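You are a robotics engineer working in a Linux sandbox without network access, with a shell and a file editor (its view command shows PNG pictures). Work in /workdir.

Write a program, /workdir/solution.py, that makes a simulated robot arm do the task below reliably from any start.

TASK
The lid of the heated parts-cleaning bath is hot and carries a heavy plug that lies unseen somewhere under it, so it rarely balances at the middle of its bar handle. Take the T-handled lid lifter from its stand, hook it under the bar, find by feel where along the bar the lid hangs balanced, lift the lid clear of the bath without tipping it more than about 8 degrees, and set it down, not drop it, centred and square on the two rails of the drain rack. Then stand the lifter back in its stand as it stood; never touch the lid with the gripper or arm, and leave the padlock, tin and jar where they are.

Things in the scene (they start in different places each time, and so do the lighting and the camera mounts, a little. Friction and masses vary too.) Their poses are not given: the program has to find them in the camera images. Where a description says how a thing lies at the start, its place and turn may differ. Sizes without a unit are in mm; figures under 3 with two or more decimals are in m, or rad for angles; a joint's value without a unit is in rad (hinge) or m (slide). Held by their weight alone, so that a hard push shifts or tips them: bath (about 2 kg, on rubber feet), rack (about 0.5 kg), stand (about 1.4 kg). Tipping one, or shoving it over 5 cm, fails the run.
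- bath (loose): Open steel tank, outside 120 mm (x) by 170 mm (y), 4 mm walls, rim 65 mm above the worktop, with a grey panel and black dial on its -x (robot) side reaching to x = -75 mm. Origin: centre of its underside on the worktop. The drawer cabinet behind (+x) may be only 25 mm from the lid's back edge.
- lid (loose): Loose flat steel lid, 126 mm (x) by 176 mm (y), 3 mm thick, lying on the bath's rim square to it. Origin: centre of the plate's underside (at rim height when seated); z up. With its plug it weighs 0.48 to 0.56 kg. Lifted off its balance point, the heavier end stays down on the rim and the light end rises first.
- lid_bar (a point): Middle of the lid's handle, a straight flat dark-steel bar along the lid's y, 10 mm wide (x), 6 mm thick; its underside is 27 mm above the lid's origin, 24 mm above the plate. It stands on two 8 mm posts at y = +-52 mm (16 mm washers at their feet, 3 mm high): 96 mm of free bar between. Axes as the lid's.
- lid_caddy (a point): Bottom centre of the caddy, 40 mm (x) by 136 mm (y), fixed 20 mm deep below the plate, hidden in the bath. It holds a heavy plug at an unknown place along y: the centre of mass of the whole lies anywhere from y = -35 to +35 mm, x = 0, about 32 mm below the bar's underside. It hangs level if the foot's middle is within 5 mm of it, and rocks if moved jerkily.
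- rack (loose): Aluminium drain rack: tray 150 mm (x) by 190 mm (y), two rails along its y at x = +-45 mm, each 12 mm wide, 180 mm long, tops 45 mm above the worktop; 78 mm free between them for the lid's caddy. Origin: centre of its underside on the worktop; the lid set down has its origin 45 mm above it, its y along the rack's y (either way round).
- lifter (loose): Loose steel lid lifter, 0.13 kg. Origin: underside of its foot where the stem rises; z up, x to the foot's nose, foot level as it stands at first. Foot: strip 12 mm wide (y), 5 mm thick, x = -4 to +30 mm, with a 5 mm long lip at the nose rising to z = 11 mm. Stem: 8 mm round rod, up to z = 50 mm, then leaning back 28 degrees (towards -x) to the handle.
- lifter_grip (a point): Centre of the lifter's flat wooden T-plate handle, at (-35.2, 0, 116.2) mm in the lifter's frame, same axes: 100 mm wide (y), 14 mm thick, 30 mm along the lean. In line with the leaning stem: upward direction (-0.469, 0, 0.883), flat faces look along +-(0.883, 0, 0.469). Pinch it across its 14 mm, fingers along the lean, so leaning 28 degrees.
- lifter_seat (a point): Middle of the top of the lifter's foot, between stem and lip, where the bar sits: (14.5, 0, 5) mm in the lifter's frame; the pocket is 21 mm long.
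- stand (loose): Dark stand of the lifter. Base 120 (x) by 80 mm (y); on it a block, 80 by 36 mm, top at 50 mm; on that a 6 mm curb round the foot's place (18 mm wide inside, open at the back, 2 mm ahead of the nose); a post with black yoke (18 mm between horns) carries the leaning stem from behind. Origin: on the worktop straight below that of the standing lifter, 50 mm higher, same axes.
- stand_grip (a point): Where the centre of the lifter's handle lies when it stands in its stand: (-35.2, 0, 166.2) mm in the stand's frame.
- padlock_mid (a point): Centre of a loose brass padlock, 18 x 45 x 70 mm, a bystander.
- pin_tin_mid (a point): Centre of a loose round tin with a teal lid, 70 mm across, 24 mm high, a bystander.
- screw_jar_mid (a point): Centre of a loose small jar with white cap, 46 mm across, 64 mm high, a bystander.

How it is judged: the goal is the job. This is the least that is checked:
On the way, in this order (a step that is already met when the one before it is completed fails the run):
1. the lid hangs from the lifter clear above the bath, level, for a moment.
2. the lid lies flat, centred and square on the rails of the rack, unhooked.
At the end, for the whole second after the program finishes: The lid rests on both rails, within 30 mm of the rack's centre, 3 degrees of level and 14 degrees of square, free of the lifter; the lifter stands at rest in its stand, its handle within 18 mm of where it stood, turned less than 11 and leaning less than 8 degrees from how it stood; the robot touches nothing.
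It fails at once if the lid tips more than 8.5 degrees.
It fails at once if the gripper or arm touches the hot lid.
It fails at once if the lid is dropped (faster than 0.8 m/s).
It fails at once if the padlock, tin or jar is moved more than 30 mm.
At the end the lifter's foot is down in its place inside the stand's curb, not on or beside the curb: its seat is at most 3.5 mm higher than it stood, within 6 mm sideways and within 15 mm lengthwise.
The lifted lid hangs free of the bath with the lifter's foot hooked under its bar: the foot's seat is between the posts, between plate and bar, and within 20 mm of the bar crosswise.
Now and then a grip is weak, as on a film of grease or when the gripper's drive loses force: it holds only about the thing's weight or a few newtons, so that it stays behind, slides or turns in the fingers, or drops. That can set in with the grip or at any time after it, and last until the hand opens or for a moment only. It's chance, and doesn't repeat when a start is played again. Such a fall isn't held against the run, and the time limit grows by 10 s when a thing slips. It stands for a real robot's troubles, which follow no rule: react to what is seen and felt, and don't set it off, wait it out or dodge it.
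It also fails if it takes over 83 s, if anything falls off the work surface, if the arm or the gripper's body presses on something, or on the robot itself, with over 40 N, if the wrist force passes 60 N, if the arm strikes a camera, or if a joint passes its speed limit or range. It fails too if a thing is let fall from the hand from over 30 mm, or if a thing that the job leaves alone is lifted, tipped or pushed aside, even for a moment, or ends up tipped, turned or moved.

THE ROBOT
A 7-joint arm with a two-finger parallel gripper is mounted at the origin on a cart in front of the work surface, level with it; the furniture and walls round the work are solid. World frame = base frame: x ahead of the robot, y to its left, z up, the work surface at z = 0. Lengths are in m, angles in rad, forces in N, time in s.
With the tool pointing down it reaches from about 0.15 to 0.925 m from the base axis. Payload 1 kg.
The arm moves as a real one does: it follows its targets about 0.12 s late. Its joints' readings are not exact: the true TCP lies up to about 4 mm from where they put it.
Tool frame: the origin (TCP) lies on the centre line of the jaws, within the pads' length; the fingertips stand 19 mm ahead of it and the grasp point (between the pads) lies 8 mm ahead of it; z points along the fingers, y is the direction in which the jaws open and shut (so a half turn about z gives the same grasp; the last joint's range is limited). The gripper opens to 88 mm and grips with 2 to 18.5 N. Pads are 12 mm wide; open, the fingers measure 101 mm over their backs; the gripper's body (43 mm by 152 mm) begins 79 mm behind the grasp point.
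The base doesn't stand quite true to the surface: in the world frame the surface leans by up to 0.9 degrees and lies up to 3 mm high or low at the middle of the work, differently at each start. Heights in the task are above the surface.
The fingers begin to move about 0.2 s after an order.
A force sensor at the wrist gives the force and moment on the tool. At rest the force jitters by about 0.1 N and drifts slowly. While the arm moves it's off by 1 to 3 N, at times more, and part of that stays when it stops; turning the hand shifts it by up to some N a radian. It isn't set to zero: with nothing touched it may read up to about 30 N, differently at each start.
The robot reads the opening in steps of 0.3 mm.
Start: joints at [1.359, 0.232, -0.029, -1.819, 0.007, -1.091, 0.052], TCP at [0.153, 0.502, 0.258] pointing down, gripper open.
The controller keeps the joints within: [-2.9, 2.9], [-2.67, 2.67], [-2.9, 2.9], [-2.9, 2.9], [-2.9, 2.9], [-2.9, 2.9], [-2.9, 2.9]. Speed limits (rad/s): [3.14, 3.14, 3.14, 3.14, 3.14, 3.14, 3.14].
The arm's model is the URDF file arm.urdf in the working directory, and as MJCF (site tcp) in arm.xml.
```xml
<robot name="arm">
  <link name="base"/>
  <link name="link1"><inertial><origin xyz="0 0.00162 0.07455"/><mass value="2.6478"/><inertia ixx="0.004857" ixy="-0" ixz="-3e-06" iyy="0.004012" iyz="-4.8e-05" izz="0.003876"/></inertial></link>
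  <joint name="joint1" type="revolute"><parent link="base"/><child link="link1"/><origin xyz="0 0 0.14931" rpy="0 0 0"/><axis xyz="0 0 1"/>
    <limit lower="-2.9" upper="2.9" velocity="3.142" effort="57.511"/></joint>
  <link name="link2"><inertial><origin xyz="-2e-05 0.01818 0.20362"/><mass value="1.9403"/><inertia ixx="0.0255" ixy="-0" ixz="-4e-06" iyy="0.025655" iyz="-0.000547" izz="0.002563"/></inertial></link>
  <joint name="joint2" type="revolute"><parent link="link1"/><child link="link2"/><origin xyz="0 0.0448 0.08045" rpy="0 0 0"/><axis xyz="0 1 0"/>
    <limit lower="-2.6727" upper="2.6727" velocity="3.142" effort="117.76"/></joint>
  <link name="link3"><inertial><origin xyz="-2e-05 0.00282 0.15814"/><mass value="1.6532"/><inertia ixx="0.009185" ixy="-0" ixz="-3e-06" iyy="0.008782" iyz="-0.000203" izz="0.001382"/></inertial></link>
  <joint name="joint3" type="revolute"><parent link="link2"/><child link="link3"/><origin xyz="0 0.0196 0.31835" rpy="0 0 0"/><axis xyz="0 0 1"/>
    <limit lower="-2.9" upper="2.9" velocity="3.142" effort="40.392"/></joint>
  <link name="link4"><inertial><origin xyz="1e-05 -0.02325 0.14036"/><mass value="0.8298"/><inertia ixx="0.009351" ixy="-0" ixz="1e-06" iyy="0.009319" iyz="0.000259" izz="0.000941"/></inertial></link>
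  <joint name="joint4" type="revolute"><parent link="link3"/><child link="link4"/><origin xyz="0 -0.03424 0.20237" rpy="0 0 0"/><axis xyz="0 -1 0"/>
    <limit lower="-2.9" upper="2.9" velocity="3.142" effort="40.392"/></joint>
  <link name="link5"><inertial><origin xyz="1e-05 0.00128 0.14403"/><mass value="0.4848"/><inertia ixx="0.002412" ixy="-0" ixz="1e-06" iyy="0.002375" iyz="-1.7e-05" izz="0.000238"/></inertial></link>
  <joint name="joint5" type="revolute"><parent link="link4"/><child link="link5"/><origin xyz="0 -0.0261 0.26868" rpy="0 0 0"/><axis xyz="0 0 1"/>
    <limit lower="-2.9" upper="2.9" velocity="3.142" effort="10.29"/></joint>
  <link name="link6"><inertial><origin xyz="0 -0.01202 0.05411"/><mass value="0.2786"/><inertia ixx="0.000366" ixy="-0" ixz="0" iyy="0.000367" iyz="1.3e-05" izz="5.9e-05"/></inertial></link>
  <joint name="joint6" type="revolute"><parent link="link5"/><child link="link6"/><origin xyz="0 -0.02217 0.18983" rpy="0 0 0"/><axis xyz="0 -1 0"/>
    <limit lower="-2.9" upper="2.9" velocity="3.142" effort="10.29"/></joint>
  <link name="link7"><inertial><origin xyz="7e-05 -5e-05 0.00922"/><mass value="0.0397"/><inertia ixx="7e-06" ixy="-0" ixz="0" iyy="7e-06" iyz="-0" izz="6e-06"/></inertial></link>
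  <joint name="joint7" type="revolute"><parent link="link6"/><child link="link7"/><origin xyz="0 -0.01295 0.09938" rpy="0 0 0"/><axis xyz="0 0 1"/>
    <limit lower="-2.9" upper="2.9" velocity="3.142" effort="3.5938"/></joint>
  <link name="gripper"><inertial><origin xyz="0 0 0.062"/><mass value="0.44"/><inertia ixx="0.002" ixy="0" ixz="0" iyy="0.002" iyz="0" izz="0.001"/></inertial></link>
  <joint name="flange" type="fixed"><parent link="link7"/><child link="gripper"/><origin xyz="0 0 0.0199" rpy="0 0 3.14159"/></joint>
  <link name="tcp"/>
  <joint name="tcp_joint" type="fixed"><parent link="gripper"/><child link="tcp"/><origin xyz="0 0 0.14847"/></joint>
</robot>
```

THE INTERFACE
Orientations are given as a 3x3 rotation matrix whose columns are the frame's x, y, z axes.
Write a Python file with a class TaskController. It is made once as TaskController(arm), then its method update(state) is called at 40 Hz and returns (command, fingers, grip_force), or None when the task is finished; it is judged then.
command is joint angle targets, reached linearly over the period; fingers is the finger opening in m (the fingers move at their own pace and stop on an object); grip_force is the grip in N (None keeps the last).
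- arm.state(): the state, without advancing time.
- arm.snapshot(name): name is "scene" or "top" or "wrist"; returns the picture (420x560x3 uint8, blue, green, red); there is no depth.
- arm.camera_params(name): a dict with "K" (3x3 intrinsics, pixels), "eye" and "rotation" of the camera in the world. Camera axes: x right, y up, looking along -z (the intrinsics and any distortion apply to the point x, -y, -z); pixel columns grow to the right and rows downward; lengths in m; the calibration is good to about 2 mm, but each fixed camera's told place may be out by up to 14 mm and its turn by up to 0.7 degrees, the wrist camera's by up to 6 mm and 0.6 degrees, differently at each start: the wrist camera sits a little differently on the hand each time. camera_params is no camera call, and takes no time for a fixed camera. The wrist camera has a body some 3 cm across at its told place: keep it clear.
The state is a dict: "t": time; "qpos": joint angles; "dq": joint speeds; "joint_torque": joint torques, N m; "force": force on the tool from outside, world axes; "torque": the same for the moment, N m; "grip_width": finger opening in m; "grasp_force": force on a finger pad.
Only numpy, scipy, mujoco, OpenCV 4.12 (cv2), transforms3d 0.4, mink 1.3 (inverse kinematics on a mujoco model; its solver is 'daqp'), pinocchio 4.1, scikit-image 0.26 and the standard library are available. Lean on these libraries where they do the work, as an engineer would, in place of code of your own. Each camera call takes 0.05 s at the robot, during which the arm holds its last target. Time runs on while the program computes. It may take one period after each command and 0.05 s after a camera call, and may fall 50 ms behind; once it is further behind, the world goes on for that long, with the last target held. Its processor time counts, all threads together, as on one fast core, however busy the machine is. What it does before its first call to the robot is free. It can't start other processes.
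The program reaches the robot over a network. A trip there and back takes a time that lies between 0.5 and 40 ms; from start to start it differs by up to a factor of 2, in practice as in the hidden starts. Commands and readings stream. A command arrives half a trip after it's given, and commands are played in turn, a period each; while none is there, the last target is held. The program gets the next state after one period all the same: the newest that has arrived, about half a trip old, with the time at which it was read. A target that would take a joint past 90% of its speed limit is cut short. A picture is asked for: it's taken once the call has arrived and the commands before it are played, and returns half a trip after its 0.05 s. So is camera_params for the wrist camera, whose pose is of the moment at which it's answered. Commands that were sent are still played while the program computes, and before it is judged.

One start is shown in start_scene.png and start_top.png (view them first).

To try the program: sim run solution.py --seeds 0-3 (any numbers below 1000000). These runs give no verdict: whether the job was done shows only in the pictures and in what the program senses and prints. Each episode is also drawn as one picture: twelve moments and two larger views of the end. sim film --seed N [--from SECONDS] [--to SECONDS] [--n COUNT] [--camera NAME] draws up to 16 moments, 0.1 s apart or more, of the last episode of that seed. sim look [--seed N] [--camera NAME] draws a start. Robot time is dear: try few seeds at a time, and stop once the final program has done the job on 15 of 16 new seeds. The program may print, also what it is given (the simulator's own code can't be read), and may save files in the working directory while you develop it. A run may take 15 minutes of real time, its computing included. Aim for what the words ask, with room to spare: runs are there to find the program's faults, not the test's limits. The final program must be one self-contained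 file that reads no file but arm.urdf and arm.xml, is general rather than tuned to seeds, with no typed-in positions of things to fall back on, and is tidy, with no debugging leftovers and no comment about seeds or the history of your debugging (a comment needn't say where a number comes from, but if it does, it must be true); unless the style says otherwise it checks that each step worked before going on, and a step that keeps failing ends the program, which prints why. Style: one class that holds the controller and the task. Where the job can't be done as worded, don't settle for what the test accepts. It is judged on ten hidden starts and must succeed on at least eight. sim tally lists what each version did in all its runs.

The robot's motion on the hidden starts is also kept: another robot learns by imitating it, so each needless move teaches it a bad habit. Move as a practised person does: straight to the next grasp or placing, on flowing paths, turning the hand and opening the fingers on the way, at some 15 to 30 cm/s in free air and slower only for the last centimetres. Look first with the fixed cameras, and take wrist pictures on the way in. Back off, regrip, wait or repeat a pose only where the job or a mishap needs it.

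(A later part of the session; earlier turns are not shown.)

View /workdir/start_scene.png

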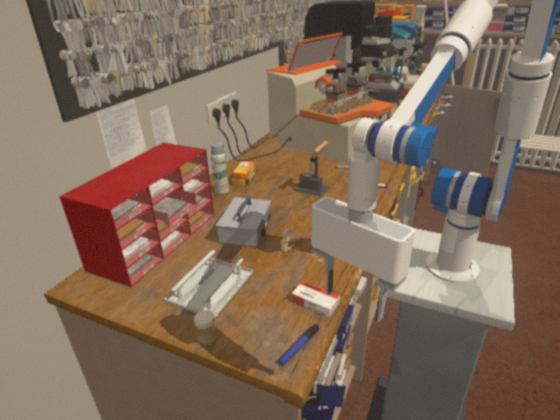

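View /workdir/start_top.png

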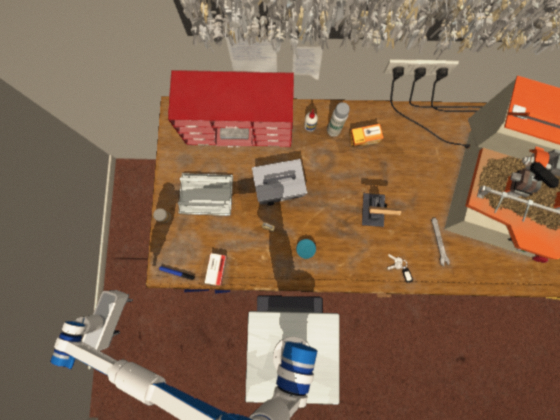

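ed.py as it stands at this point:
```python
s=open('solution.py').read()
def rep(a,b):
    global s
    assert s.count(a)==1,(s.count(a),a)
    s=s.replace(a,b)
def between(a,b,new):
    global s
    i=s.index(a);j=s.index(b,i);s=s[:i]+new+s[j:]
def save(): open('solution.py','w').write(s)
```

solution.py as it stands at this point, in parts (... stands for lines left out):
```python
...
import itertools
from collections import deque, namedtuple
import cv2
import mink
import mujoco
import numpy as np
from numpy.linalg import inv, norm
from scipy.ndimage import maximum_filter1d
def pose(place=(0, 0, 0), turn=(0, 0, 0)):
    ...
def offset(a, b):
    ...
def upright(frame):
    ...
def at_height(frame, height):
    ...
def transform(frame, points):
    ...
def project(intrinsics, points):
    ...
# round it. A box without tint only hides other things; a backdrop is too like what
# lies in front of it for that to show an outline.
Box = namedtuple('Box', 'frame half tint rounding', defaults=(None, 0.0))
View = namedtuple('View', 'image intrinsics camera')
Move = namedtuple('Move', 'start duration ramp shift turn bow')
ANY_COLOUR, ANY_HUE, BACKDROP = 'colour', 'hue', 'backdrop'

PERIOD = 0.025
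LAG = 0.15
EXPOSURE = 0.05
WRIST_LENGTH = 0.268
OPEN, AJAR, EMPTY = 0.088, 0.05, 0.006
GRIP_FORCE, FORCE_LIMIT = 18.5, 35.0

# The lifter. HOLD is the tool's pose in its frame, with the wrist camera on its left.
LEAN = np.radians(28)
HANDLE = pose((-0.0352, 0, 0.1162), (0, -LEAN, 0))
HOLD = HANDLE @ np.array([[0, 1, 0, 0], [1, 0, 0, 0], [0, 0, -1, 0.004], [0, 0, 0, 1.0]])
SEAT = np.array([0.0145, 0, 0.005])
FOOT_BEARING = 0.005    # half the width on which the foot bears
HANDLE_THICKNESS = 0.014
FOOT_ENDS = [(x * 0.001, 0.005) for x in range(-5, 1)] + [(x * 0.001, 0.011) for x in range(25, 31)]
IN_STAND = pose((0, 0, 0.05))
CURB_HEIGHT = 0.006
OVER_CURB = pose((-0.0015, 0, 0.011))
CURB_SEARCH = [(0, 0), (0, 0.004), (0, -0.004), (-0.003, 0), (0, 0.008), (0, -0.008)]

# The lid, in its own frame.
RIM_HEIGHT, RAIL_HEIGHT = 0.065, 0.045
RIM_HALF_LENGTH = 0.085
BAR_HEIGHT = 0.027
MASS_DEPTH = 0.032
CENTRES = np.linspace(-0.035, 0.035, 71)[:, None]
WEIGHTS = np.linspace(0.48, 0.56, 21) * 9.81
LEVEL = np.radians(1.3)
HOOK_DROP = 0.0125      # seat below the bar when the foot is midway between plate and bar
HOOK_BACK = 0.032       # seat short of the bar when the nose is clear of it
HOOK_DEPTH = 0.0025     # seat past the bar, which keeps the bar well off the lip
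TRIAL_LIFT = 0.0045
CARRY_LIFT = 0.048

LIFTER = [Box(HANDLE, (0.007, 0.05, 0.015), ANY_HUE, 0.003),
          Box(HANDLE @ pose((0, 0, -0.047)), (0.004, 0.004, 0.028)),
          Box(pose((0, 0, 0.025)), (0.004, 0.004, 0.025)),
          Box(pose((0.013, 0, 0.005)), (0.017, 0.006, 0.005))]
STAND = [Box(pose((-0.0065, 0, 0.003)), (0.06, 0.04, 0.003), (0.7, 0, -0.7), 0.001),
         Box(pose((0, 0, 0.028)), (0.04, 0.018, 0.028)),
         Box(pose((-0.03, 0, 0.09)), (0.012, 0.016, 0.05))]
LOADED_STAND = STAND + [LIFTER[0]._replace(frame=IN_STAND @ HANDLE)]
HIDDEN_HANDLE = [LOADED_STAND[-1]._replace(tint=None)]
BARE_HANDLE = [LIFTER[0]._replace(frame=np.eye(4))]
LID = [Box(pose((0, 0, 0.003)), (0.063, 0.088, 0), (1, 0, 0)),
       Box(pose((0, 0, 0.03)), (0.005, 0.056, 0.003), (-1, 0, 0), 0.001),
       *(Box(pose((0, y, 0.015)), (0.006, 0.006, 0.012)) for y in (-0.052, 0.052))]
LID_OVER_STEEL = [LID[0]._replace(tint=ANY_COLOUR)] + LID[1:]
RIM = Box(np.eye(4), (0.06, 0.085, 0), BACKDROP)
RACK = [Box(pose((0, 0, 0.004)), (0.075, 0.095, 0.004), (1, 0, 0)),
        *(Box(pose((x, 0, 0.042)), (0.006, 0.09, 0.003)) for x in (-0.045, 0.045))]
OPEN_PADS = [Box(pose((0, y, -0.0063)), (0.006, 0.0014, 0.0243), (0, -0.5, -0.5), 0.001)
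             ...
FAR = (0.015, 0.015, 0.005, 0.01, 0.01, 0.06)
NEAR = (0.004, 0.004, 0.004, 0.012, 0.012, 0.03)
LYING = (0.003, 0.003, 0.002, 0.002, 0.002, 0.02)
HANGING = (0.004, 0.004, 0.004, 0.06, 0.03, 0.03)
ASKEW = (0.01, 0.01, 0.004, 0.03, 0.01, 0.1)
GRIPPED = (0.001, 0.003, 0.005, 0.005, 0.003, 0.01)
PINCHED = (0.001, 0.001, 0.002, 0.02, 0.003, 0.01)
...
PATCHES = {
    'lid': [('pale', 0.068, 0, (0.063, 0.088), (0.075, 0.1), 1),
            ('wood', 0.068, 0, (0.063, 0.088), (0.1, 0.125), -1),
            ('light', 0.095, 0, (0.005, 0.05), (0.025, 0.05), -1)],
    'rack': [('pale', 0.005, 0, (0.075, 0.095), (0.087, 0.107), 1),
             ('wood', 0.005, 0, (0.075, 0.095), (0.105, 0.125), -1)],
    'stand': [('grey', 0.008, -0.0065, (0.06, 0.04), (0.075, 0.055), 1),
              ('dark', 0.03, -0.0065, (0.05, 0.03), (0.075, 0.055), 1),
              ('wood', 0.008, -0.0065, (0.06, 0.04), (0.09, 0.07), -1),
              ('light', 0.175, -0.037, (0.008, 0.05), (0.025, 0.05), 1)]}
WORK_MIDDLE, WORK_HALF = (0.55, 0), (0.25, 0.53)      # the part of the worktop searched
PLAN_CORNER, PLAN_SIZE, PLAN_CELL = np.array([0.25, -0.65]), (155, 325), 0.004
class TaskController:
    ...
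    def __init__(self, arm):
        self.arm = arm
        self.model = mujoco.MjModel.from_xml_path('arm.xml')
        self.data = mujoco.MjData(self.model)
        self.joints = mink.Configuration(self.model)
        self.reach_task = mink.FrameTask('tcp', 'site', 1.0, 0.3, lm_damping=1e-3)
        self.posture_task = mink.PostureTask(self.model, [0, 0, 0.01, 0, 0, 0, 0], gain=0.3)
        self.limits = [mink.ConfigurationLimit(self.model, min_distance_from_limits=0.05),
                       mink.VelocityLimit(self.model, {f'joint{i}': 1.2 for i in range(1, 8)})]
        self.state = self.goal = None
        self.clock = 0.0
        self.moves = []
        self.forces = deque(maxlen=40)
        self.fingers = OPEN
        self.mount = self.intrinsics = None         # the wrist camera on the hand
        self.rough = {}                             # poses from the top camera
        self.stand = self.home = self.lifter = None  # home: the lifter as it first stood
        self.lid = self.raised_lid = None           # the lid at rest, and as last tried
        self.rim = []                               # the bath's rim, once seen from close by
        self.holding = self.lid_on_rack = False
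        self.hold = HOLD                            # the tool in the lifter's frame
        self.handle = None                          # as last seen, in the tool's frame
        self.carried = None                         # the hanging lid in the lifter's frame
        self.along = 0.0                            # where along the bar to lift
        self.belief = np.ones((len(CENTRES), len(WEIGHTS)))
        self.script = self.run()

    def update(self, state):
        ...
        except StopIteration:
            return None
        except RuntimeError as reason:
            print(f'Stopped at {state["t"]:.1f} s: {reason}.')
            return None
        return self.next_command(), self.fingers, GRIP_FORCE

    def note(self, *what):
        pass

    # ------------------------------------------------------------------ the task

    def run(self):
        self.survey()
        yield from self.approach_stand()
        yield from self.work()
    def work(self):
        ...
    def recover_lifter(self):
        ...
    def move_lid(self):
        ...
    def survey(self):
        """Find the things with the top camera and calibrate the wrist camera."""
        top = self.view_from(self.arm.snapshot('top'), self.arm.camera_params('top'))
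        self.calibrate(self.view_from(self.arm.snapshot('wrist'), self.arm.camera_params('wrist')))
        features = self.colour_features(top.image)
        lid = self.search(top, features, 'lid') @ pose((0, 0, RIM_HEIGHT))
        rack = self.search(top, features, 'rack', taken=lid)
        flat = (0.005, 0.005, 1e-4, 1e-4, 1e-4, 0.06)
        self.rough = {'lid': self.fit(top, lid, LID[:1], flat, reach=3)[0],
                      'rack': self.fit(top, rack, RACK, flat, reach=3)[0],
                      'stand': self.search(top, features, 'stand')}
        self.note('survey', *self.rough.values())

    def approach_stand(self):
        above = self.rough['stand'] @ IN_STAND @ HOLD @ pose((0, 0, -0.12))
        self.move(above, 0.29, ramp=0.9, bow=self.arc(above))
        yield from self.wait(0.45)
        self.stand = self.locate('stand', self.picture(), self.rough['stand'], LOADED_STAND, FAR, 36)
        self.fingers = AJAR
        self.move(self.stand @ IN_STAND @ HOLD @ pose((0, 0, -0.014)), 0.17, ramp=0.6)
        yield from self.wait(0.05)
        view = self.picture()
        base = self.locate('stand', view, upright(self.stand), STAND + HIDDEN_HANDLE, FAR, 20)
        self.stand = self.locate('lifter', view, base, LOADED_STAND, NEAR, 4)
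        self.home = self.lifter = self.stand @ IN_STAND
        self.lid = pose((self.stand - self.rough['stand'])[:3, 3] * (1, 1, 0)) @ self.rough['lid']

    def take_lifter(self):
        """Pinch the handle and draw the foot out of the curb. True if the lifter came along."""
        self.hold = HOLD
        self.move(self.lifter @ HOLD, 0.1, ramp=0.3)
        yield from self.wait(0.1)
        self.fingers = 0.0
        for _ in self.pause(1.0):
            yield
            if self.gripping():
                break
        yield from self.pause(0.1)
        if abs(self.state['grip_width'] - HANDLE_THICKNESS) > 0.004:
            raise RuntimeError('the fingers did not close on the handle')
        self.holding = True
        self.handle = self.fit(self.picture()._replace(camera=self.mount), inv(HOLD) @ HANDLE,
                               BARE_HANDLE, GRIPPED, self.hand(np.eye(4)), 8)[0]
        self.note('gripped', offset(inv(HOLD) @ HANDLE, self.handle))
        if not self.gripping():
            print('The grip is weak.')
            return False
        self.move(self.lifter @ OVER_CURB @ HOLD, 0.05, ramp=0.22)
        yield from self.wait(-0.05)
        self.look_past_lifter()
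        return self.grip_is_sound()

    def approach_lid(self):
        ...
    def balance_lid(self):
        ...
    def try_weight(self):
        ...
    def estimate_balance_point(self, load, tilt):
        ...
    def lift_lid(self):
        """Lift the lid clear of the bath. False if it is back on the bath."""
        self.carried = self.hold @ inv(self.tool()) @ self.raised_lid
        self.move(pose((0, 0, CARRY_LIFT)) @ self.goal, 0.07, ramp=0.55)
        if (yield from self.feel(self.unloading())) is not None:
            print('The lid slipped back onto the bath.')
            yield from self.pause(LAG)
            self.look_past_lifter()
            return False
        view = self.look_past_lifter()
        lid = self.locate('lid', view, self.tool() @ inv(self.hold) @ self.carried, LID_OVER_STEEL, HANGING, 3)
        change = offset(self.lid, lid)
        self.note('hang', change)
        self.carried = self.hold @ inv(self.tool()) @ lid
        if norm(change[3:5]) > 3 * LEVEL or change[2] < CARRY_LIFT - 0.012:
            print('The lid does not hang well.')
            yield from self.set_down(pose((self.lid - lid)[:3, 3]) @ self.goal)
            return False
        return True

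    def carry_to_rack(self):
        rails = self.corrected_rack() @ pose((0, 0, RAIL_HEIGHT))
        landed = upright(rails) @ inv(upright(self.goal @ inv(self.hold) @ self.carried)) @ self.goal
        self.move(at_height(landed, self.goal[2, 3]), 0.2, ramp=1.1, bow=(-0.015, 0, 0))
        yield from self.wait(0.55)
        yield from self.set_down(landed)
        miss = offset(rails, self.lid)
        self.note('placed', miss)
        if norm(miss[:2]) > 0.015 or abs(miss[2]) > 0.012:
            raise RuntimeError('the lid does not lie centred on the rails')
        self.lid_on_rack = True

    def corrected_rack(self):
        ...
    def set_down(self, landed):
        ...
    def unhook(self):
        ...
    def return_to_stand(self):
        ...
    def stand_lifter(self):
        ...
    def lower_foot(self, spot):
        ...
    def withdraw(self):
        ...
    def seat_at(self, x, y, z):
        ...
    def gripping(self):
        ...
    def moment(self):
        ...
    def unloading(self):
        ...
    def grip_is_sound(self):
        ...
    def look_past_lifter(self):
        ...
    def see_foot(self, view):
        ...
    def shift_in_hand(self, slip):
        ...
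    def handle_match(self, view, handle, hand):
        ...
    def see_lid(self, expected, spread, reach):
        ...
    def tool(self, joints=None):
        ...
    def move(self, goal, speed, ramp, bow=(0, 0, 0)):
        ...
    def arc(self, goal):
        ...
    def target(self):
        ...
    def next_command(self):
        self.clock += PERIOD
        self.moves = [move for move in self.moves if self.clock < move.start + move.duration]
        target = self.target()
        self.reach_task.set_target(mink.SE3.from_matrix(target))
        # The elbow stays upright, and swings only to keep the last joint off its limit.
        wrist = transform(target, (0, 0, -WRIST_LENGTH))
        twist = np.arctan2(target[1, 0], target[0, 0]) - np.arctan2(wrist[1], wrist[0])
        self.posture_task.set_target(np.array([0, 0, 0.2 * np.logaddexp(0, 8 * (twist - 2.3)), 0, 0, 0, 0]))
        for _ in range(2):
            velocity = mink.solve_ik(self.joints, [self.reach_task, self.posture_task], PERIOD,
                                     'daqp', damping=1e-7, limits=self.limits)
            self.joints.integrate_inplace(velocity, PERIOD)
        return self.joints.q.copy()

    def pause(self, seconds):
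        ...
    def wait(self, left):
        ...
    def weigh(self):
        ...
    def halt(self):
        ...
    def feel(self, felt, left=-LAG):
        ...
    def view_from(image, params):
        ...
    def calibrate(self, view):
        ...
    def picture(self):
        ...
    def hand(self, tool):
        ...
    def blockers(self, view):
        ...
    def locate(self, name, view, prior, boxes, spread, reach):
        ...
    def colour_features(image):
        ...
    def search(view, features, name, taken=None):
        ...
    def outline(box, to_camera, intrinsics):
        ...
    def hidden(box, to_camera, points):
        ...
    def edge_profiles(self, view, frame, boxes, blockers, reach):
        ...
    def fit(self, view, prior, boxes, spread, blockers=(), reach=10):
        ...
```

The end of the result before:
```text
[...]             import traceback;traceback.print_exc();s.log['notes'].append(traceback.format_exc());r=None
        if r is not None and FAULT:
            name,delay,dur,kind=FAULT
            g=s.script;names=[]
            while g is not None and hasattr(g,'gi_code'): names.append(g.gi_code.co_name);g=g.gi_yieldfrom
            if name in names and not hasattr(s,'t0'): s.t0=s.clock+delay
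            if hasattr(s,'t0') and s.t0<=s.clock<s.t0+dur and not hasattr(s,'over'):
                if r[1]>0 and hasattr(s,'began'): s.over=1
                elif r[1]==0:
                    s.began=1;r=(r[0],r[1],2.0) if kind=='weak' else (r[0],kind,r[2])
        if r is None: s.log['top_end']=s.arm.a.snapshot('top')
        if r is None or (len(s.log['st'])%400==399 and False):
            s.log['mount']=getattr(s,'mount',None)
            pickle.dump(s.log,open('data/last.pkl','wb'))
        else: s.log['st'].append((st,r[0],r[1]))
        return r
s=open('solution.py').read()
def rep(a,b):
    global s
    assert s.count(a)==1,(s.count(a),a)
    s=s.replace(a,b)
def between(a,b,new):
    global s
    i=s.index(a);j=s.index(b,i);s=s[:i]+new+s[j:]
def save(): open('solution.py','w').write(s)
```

```bash
cd /workdir && cat > e9.py <<'EOF'
from ed import *
import ed, re
rep("0.2, ramp=1.1, bow=(-0.015, 0, 0))\n        yield from self.wait(0.55)", "0.2, ramp=1.3, bow=(-0.015, 0, 0))\n        yield from self.wait(0.6)")
save()
open('sol_notes.py','w').write(ed.s)
rep("    def note(self, *what):\n        pass\n\n", "")
ed.s = ''.join(l for l in ed.s.splitlines(True) if 'self.note(' not in l)
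rep("""        self.stand = self.home = self.lifter = None  # home: the lifter as it first stood
""", """        self.stand = None
        self.home = self.lifter = None              # the lifter as it first stood, and stands now
""")
rep("""        lid = self.locate('lid', view, self.tool() @ inv(self.hold) @ self.carried, LID_OVER_STEEL, HANGING, 3)
""", """        expected = self.tool() @ inv(self.hold) @ self.carried
        lid = self.locate('lid', view, expected, LID_OVER_STEEL, HANGING, 3)
""")
rep("""        self.posture_task.set_target(np.array([0, 0, 0.2 * np.logaddexp(0, 8 * (twist - 2.3)), 0, 0, 0, 0]))
""", """        swing = 0.2 * np.logaddexp(0, 8 * (twist - 2.3))
        self.posture_task.set_target(np.array([0, 0, swing, 0, 0, 0, 0]))
""")
rep("""PERIOD = 0.025
LAG = 0.15
EXPOSURE = 0.05
WRIST_LENGTH = 0.268
OPEN, AJAR, EMPTY = 0.088, 0.05, 0.006
""", """# The robot.
PERIOD = 0.025
LAG = 0.15              # from a command to the reading that shows it
EXPOSURE = 0.05
WRIST_LENGTH = 0.268    # from the sixth joint to the tool
OPEN, AJAR, EMPTY = 0.088, 0.05, 0.006
""")
rep("""CENTRES = np.linspace(-0.035, 0.035, 71)[:, None]
""", """CENTRES = np.linspace(-0.035, 0.035, 71)[:, None]   # where its centre of mass may lie
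""")
rep("""
LIFTER = [Box(HANDLE""", """
# The things as the cameras see them.
LIFTER = [Box(HANDLE""")
rep("""        self.belief = np.ones((len(CENTRES), len(WEIGHTS)))
""", """        self.belief = np.ones((len(CENTRES), len(WEIGHTS)))
""")
rep("""    def approach_stand(self):
""", """    def approach_stand(self):
        \"\"\"Bring the fingers round the handle, refining its pose on the way in.\"\"\"
""")
rep("""    def carry_to_rack(self):
""", """    def carry_to_rack(self):
        \"\"\"Carry the lid across, with long ramps so that it does not rock, and set it down.\"\"\"
""")
rep("""        self.lid_on_rack = True
""", """        print(f'The lid lies on the rack, about {norm(miss[:2]) * 1000:.0f} mm from its centre.')
        self.lid_on_rack = True
""")
rep("""        self.carried = self.hold @ inv(self.tool()) @ lid
        if norm(change[3:5]) > 3 * LEVEL or change[2] < CARRY_LIFT - 0.012:
            print('The lid does not hang well.')
            yield from self.set_down(pose((self.lid - lid)[:3, 3]) @ self.goal)
            return False
""", """        self.carried = self.hold @ inv(self.tool()) @ lid
        lean = norm(change[3:5])
        print(f'The lid hangs at {self.along * 1000:+.0f} mm along its bar, '
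              f'{np.degrees(lean):.1f} degrees off level.')
        if lean > 3 * LEVEL or change[2] < CARRY_LIFT - 0.012:
            print('The lid does not hang well.')
            yield from self.set_down(pose((self.lid - lid)[:3, 3]) @ self.goal)
            return False
""")
save()
EOF
python e9.py && python -m pyflakes solution.py; awk 'length>104{print FILENAME": "FNR": "length}' solution.py; python - <<'EOF'
import re
s=open('/workdir/solution.py').read()
for n in set(re.findall(r'\b[A-Z][A-Z_]{2,}\b',s))|set(re.findall(r'def (\w+)',s)):
    if len(re.findall(r'\b'+n+r'\b',s))<2: print('once',n)
EOF
grep -n -i 'seed\|note(' solution.py; sim run solution.py --seeds 100-103
```

```text
once __init__
once WARP_INVERSE_MAP
once BORDER_REPLICATE
seed 100: ran (30.82 s, 0.35 s of it while the program computed)
  peaks (forces smoothed over 0.04 s; joint_speed as a share of its limit): {'wrist_N': 6.35, 'joint_speed': 0.4}
  printed:
    The lid hangs at +15 mm along its bar, 0.8 degrees off level.
    The lid lies on the rack, about 1 mm from its centre.
    Done: the lid is on the rack and the lifter in its stand.
seed 101: ran (30.87 s, 0.37 s of it while the program computed)
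  peaks (forces smoothed over 0.04 s; joint_speed as a share of its limit): {'wrist_N': 6.58, 'joint_speed': 0.39}
  printed:
    The lid hangs at +18 mm along its bar, 0.5 degrees off level.
    The lid lies on the rack, about 0 mm from its centre.
    Done: the lid is on the rack and the lifter in its stand.
seed 102: ran (30.7 s, 0.38 s of it while the program computed)
  peaks (forces smoothed over 0.04 s; joint_speed as a share of its limit): {'wrist_N': 7.57, 'joint_speed': 0.34}
  printed:
    The lid hangs at -15 mm along its bar, 0.7 degrees off level.
    The lid lies on the rack, about 4 mm from its centre.
    Done: the lid is on the rack and the lifter in its stand.
seed 103: ran (28.82 s, 0.37 s of it while the program computed)
  peaks (forces smoothed over 0.04 s; joint_speed as a share of its limit): {'wrist_N': 7.27, 'joint_speed': 0.35}
  printed:
    The lid hangs at +0 mm along its bar, 0.4 degrees off level.
    The lid lies on the rack, about 2 mm from its centre.
    Done: the lid is on the rack and the lifter in its stand.
seed 100 drawn, picture: /workdir/pics/film_69_100.png
seed 101 drawn, picture: /workdir/pics/film_69_101.png
seed 102 drawn, picture: /workdir/pics/film_69_102.png
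seed 103 drawn, picture: /workdir/pics/film_69_103.png
4 run
```

View /workdir/pics/film_69_100.png

View /workdir/pics/film_69_102.png

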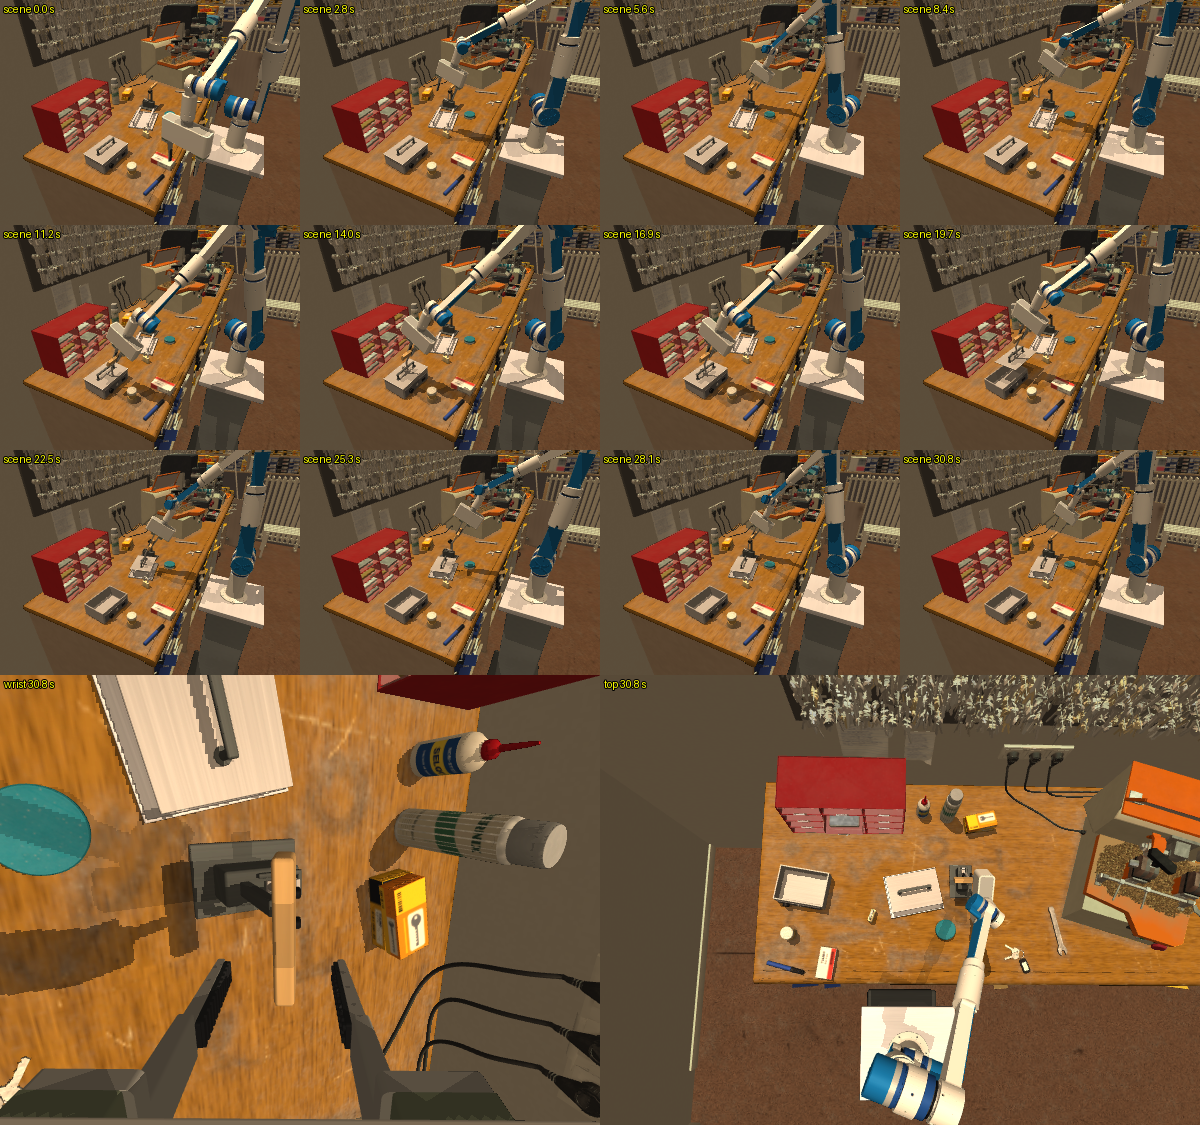

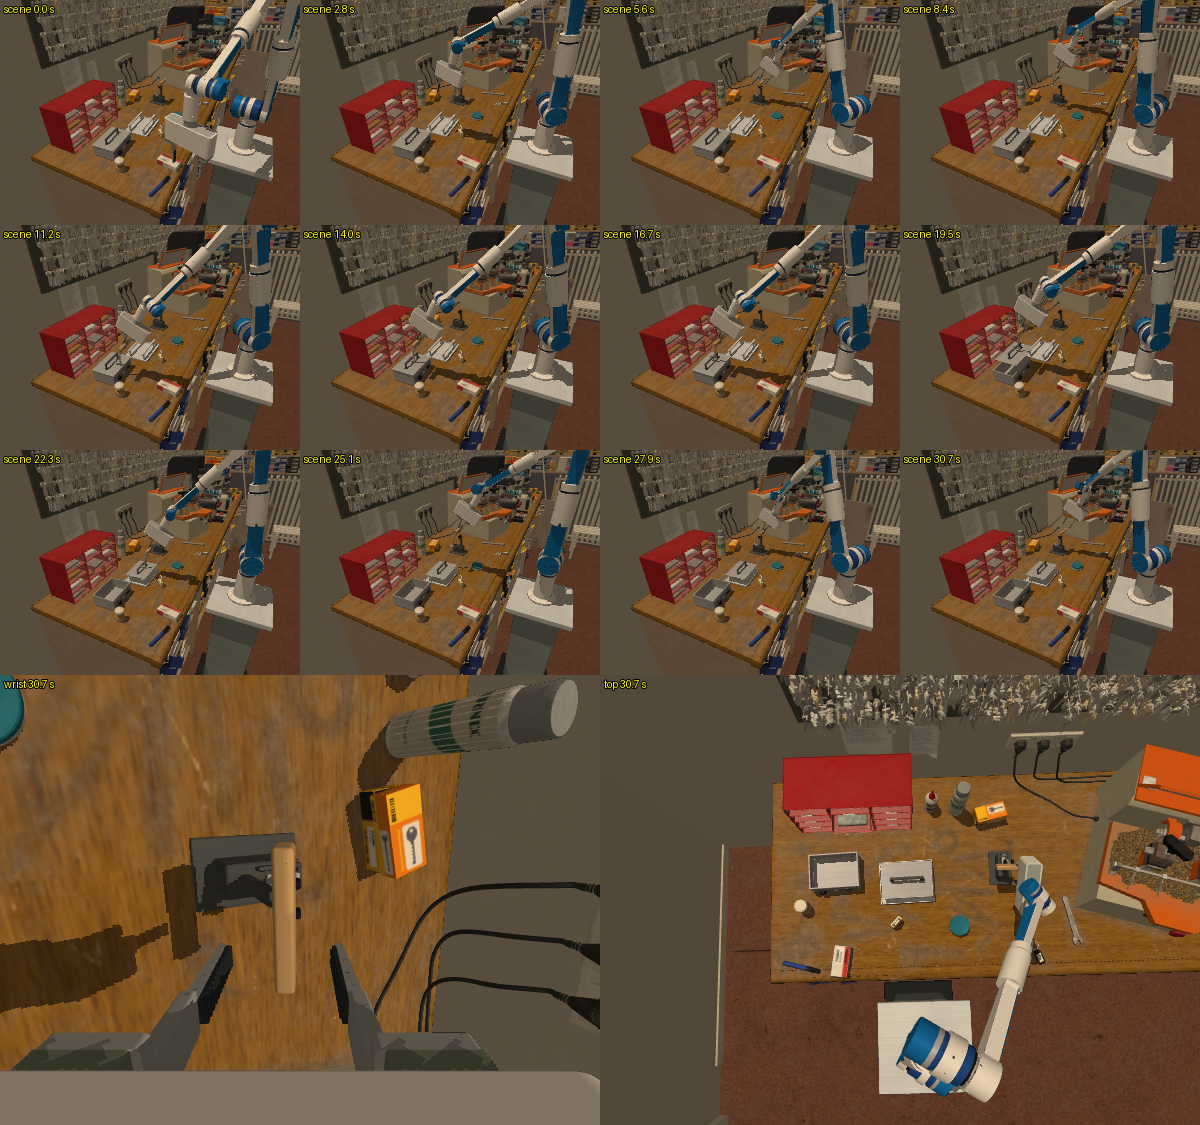

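```bash
cd /workdir && sim run solution.py --seeds 104-107 && sim run solution.py --seeds 108-111
```

```text
seed 104: ran (31.47 s, 0.42 s of it while the program computed)
  peaks (forces smoothed over 0.04 s; joint_speed as a share of its limit): {'wrist_N': 6.81, 'joint_speed': 0.35}
  printed:
    The lid hangs at -10 mm along its bar, 0.5 degrees off level.
    The lid lies on the rack, about 2 mm from its centre.
    Done: the lid is on the rack and the lifter in its stand.
seed 105: ran (28.86 s, 0.41 s of it while the program computed)
  peaks (forces smoothed over 0.04 s; joint_speed as a share of its limit): {'wrist_N': 6.78, 'joint_speed': 0.37}
  printed:
    The lid hangs at +0 mm along its bar, 0.2 degrees off level.
    The lid lies on the rack, about 2 mm from its centre.
    Done: the lid is on the rack and the lifter in its stand.
seed 106: ran (31.44 s, 0.42 s of it while the program computed)
  peaks (forces smoothed over 0.04 s; joint_speed as a share of its limit): {'wrist_N': 7.03, 'joint_speed': 0.39}
  printed:
    The lid hangs at -9 mm along its bar, 0.5 degrees off level.
    The lid lies on the rack, about 2 mm from its centre.
    Done: the lid is on the rack and the lifter in its stand.
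seed 107: ran (30.64 s, 0.33 s of it while the program computed)
  peaks (forces smoothed over 0.04 s; joint_speed as a share of its limit): {'wrist_N': 8.71, 'joint_speed': 0.39}
  printed:
    The lid hangs at -30 mm along its bar, 0.7 degrees off level.
    The lid lies on the rack, about 2 mm from its centre.
    Done: the lid is on the rack and the lifter in its stand.
seed 104 drawn, picture: /workdir/pics/film_73_104.png
seed 105 drawn, picture: /workdir/pics/film_73_105.png
seed 106 drawn, picture: /workdir/pics/film_73_106.png
seed 107 drawn, picture: /workdir/pics/film_73_107.png
4 run
seed 108: ran (30.14 s, 0.41 s of it while the program computed)
  peaks (forces smoothed over 0.04 s; joint_speed as a share of its limit): {'wrist_N': 7.26, 'joint_speed': 0.38}
  printed:
    The lid hangs at -22 mm along its bar, 0.3 degrees off level.
    The lid lies on the rack, about 3 mm from its centre.
    Done: the lid is on the rack and the lifter in its stand.
seed 109: ran (34.16 s, 0.39 s of it while the program computed)
  peaks (forces smoothed over 0.04 s; joint_speed as a share of its limit): {'wrist_N': 8.23, 'joint_speed': 0.55}
  printed:
    The lid hangs at -5 mm along its bar, 0.2 degrees off level.
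    The lid lies on the rack, about 3 mm from its centre.
    Done: the lid is on the rack and the lifter in its stand.
seed 110: ran (31.7 s, 0.38 s of it while the program computed)
  peaks (forces smoothed over 0.04 s; joint_speed as a share of its limit): {'wrist_N': 6.56, 'joint_speed': 0.41}
  printed:
    The lid hangs at +21 mm along its bar, 0.3 degrees off level.
    The lid lies on the rack, about 1 mm from its centre.
    Done: the lid is on the rack and the lifter in its stand.
seed 111: ran (30.72 s, 0.42 s of it while the program computed)
  peaks (forces smoothed over 0.04 s; joint_speed as a share of its limit): {'wrist_N': 6.39, 'joint_speed': 0.28}
  printed:
    The lid hangs at -20 mm along its bar, 0.6 degrees off level.
    The lid lies on the rack, about 1 mm from its centre.
    Done: the lid is on the rack and the lifter in its stand.
seed 108 drawn, picture: /workdir/pics/film_77_108.png
seed 109 drawn, picture: /workdir/pics/film_77_109.png
seed 110 drawn, picture: /workdir/pics/film_77_110.png
seed 111 drawn, picture: /workdir/pics/film_77_111.png
4 run
```

```bash
cd /workdir && sim run solution.py --seeds 112-115 && python - <<'EOF'
import cv2,glob,numpy as np
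fs=[sorted(glob.glob(f'pics/film_*_{s}.png'))[-1] for s in range(100,116)]
for k in range(2):
    t=[]
    for f in fs[8*k:8*k+8]:
        im=cv2.imread(f); w=im[675:1125,0:600]; top=im[675+110:675+320,600+130:600+480]
        a=np.hstack([cv2.resize(w,(400,300)),cv2.resize(top,(500,300))]); cv2.putText(a,f[-7:-4],(410,25),0,.8,(0,255,255),2); t.append(a)
    cv2.imwrite(f'pics/ends{k}.png',np.vstack([np.hstack(t[i:i+2]) for i in range(0,8,2)]))
EOF
```

```text
seed 112: ran (29.73 s, 0.42 s of it while the program computed)
  peaks (forces smoothed over 0.04 s; joint_speed as a share of its limit): {'wrist_N': 10.46, 'joint_speed': 0.3}
  printed:
    The lid hangs at -29 mm along its bar, 0.7 degrees off level.
    The lid lies on the rack, about 1 mm from its centre.
    Done: the lid is on the rack and the lifter in its stand.
seed 113: ran (30.22 s, 0.42 s of it while the program computed)
  peaks (forces smoothed over 0.04 s; joint_speed as a share of its limit): {'wrist_N': 7.17, 'joint_speed': 0.45}
  printed:
    The lid hangs at +11 mm along its bar, 0.3 degrees off level.
    The lid lies on the rack, about 2 mm from its centre.
    Done: the lid is on the rack and the lifter in its stand.
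seed 114: ran (31.57 s, 0.43 s of it while the program computed)
  peaks (forces smoothed over 0.04 s; joint_speed as a share of its limit): {'wrist_N': 6.8, 'joint_speed': 0.41}
  printed:
    The lid hangs at -13 mm along its bar, 0.5 degrees off level.
    The lid lies on the rack, about 3 mm from its centre.
    Done: the lid is on the rack and the lifter in its stand.
seed 115: ran (31.02 s, 0.43 s of it while the program computed)
  peaks (forces smoothed over 0.04 s; joint_speed as a share of its limit): {'wrist_N': 9.68, 'joint_speed': 0.36}
  printed:
    The lid hangs at +14 mm along its bar, 0.3 degrees off level.
    The lid lies on the rack, about 1 mm from its centre.
    Done: the lid is on the rack and the lifter in its stand.
seed 112 drawn, picture: /workdir/pics/film_81_112.png
seed 113 drawn, picture: /workdir/pics/film_81_113.png
seed 114 drawn, picture: /workdir/pics/film_81_114.png
seed 115 drawn, picture: /workdir/pics/film_81_115.png
4 run
```

View /workdir/pics/ends0.png

View /workdir/pics/ends1.png

```bash
cd /workdir && sim tally | tail -40
```

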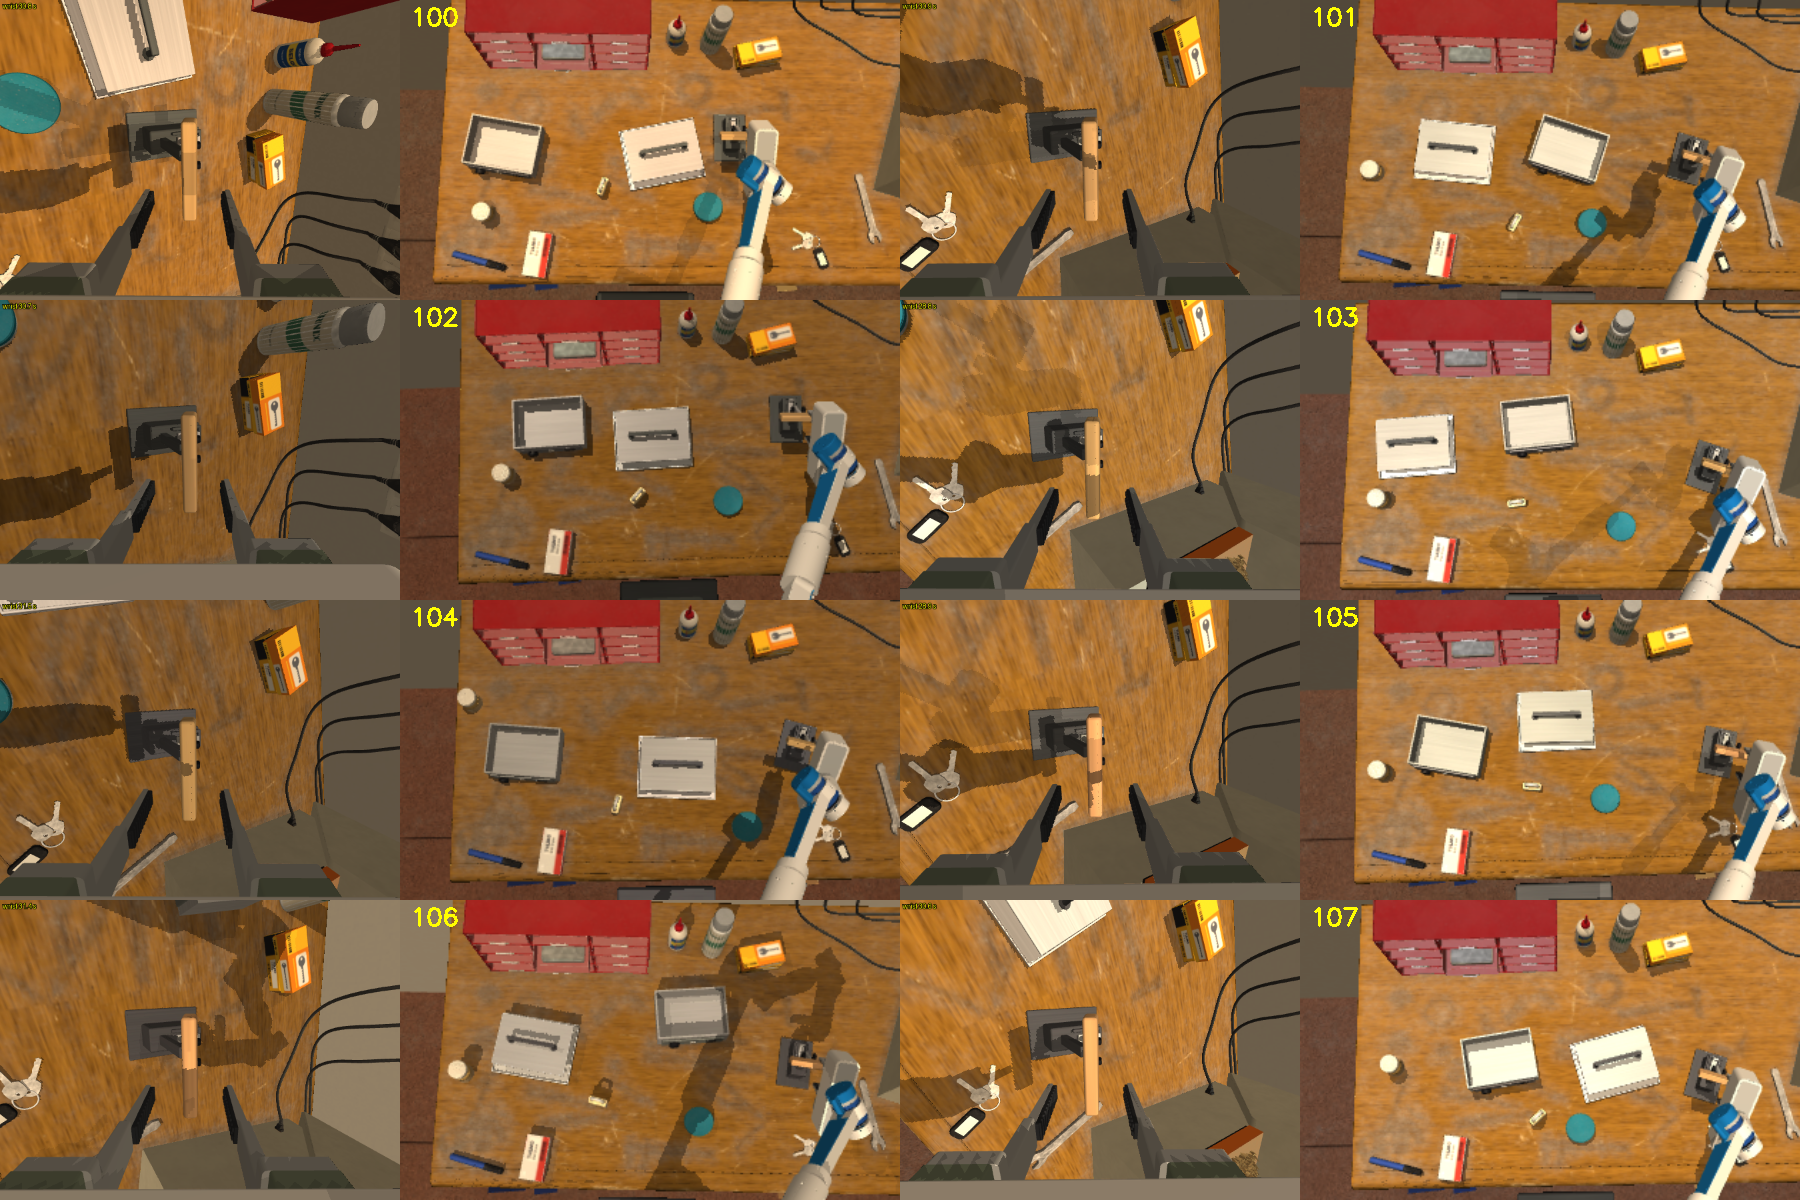

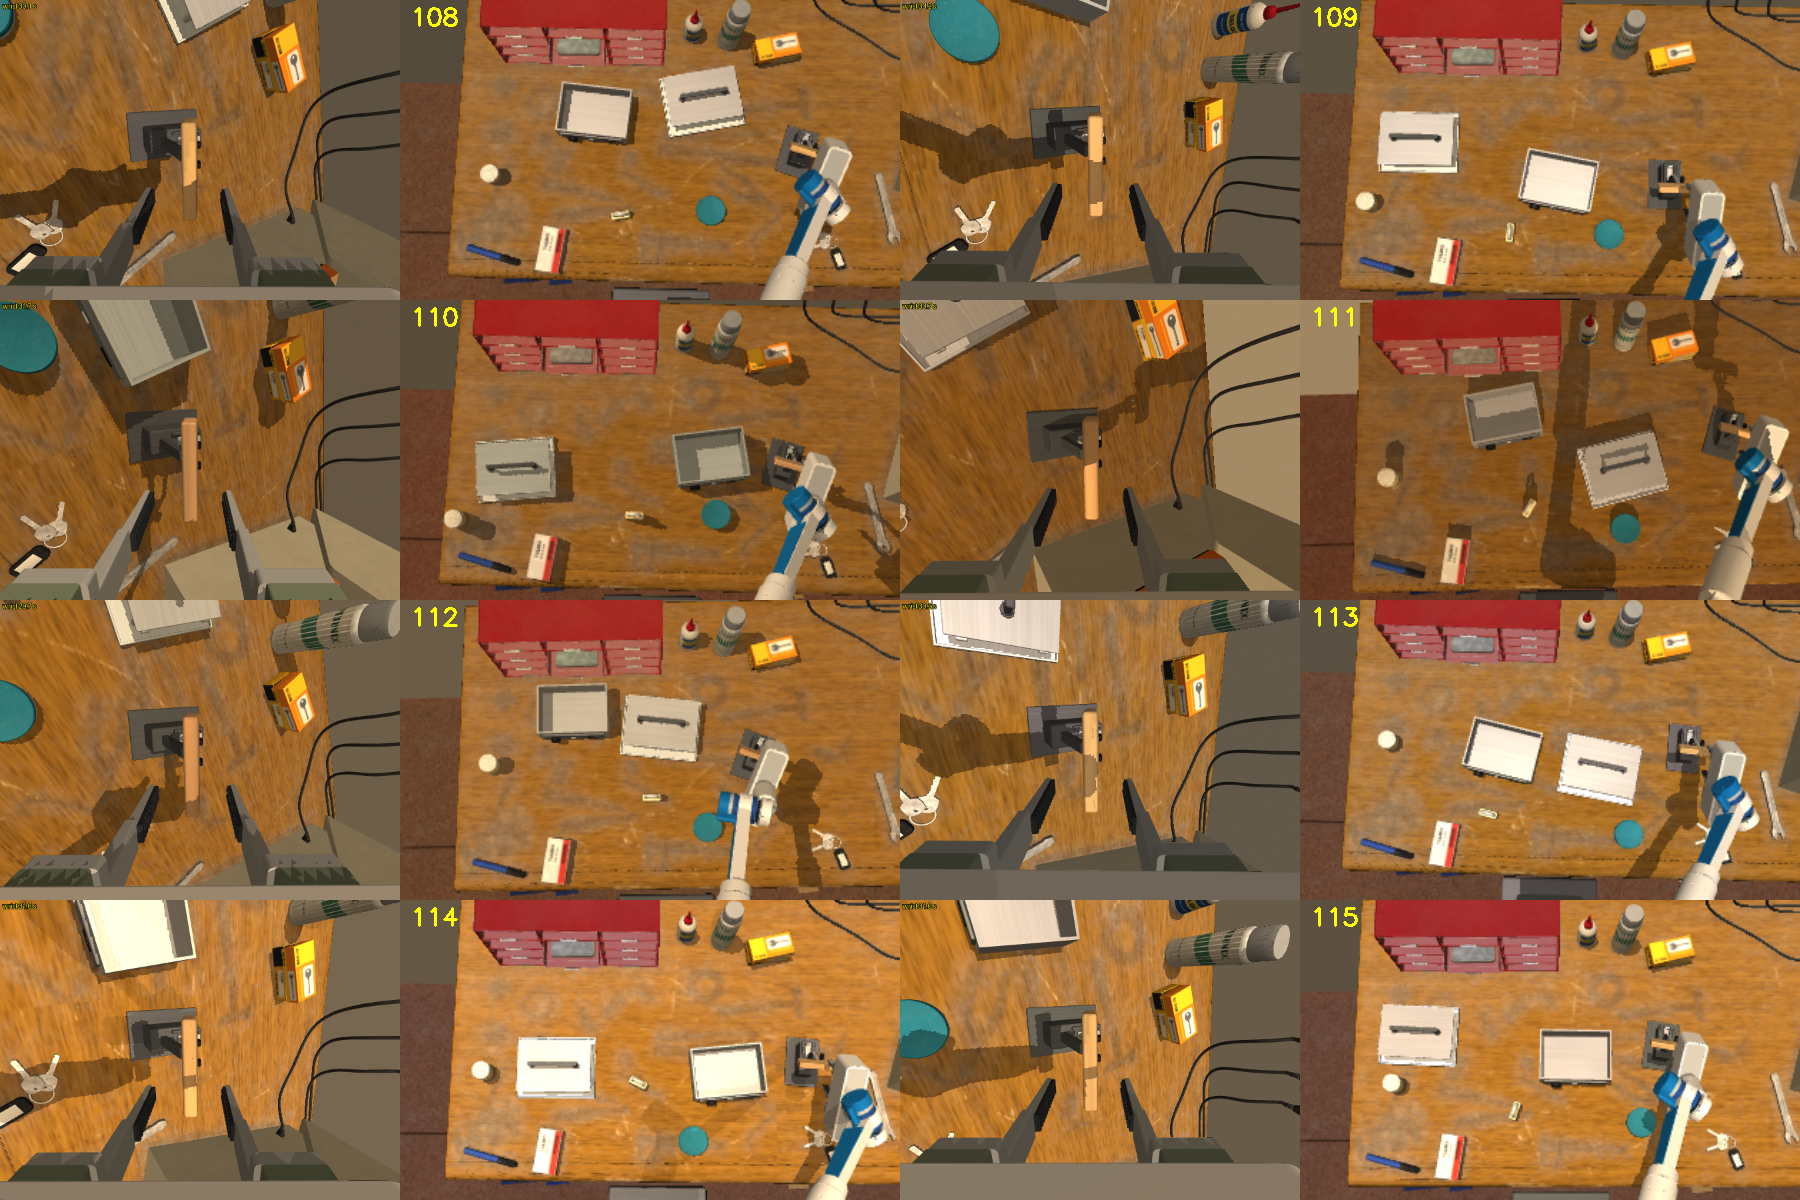

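```text
versions 1-10: 47 runs
version 11, dev.py: 1 runs, on seeds 24; peak wrist force 11 N, highest fall 1 mm, largest shift of a thing to be left alone 0 mm
version 12, dev.py: 1 runs, on seeds 25; peak wrist force 6 N, highest fall 0 mm, largest shift of a thing to be left alone 0 mm
version 13, dev.py: 1 runs, on seeds 26; peak wrist force 7 N, highest fall 1 mm, largest shift of a thing to be left alone 0 mm
version 14, dev.py: 1 runs, on seeds 27; peak wrist force 7 N, highest fall 1 mm, largest shift of a thing to be left alone 0 mm
version 15, dev.py: 1 runs, on seeds 24; peak wrist force 7 N, highest fall 1 mm, largest shift of a thing to be left alone 0 mm
version 16, dev.py: 1 runs, on seeds 25; peak wrist force 8 N, highest fall 1 mm, largest shift of a thing to be left alone 0 mm
version 17, dev.py: 1 runs, on seeds 28; peak wrist force 7 N, highest fall 1 mm, largest shift of a thing to be left alone 0 mm
version 18, dev.py: 1 runs, on seeds 29; peak wrist force 8 N, highest fall 1 mm, largest shift of a thing to be left alone 0 mm
version 19, dev.py: 8 runs, on seeds 30-37; peak wrist force 9 N, highest fall 1 mm, largest shift of a thing to be left alone 0 mm
version 20, dev2.py: 1 runs, on seeds 30; peak wrist force 7 N, highest fall 1 mm, largest shift of a thing to be left alone 0 mm
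version 21, dev2.py: 1 runs, on seeds 30; peak wrist force 7 N, highest fall 1 mm, largest shift of a thing to be left alone 0 mm
version 22, solution.py as it stands: 16 runs, on seeds 100-115; peak wrist force 10 N, highest fall 1 mm, largest shift of a thing to be left alone 0 mm
```

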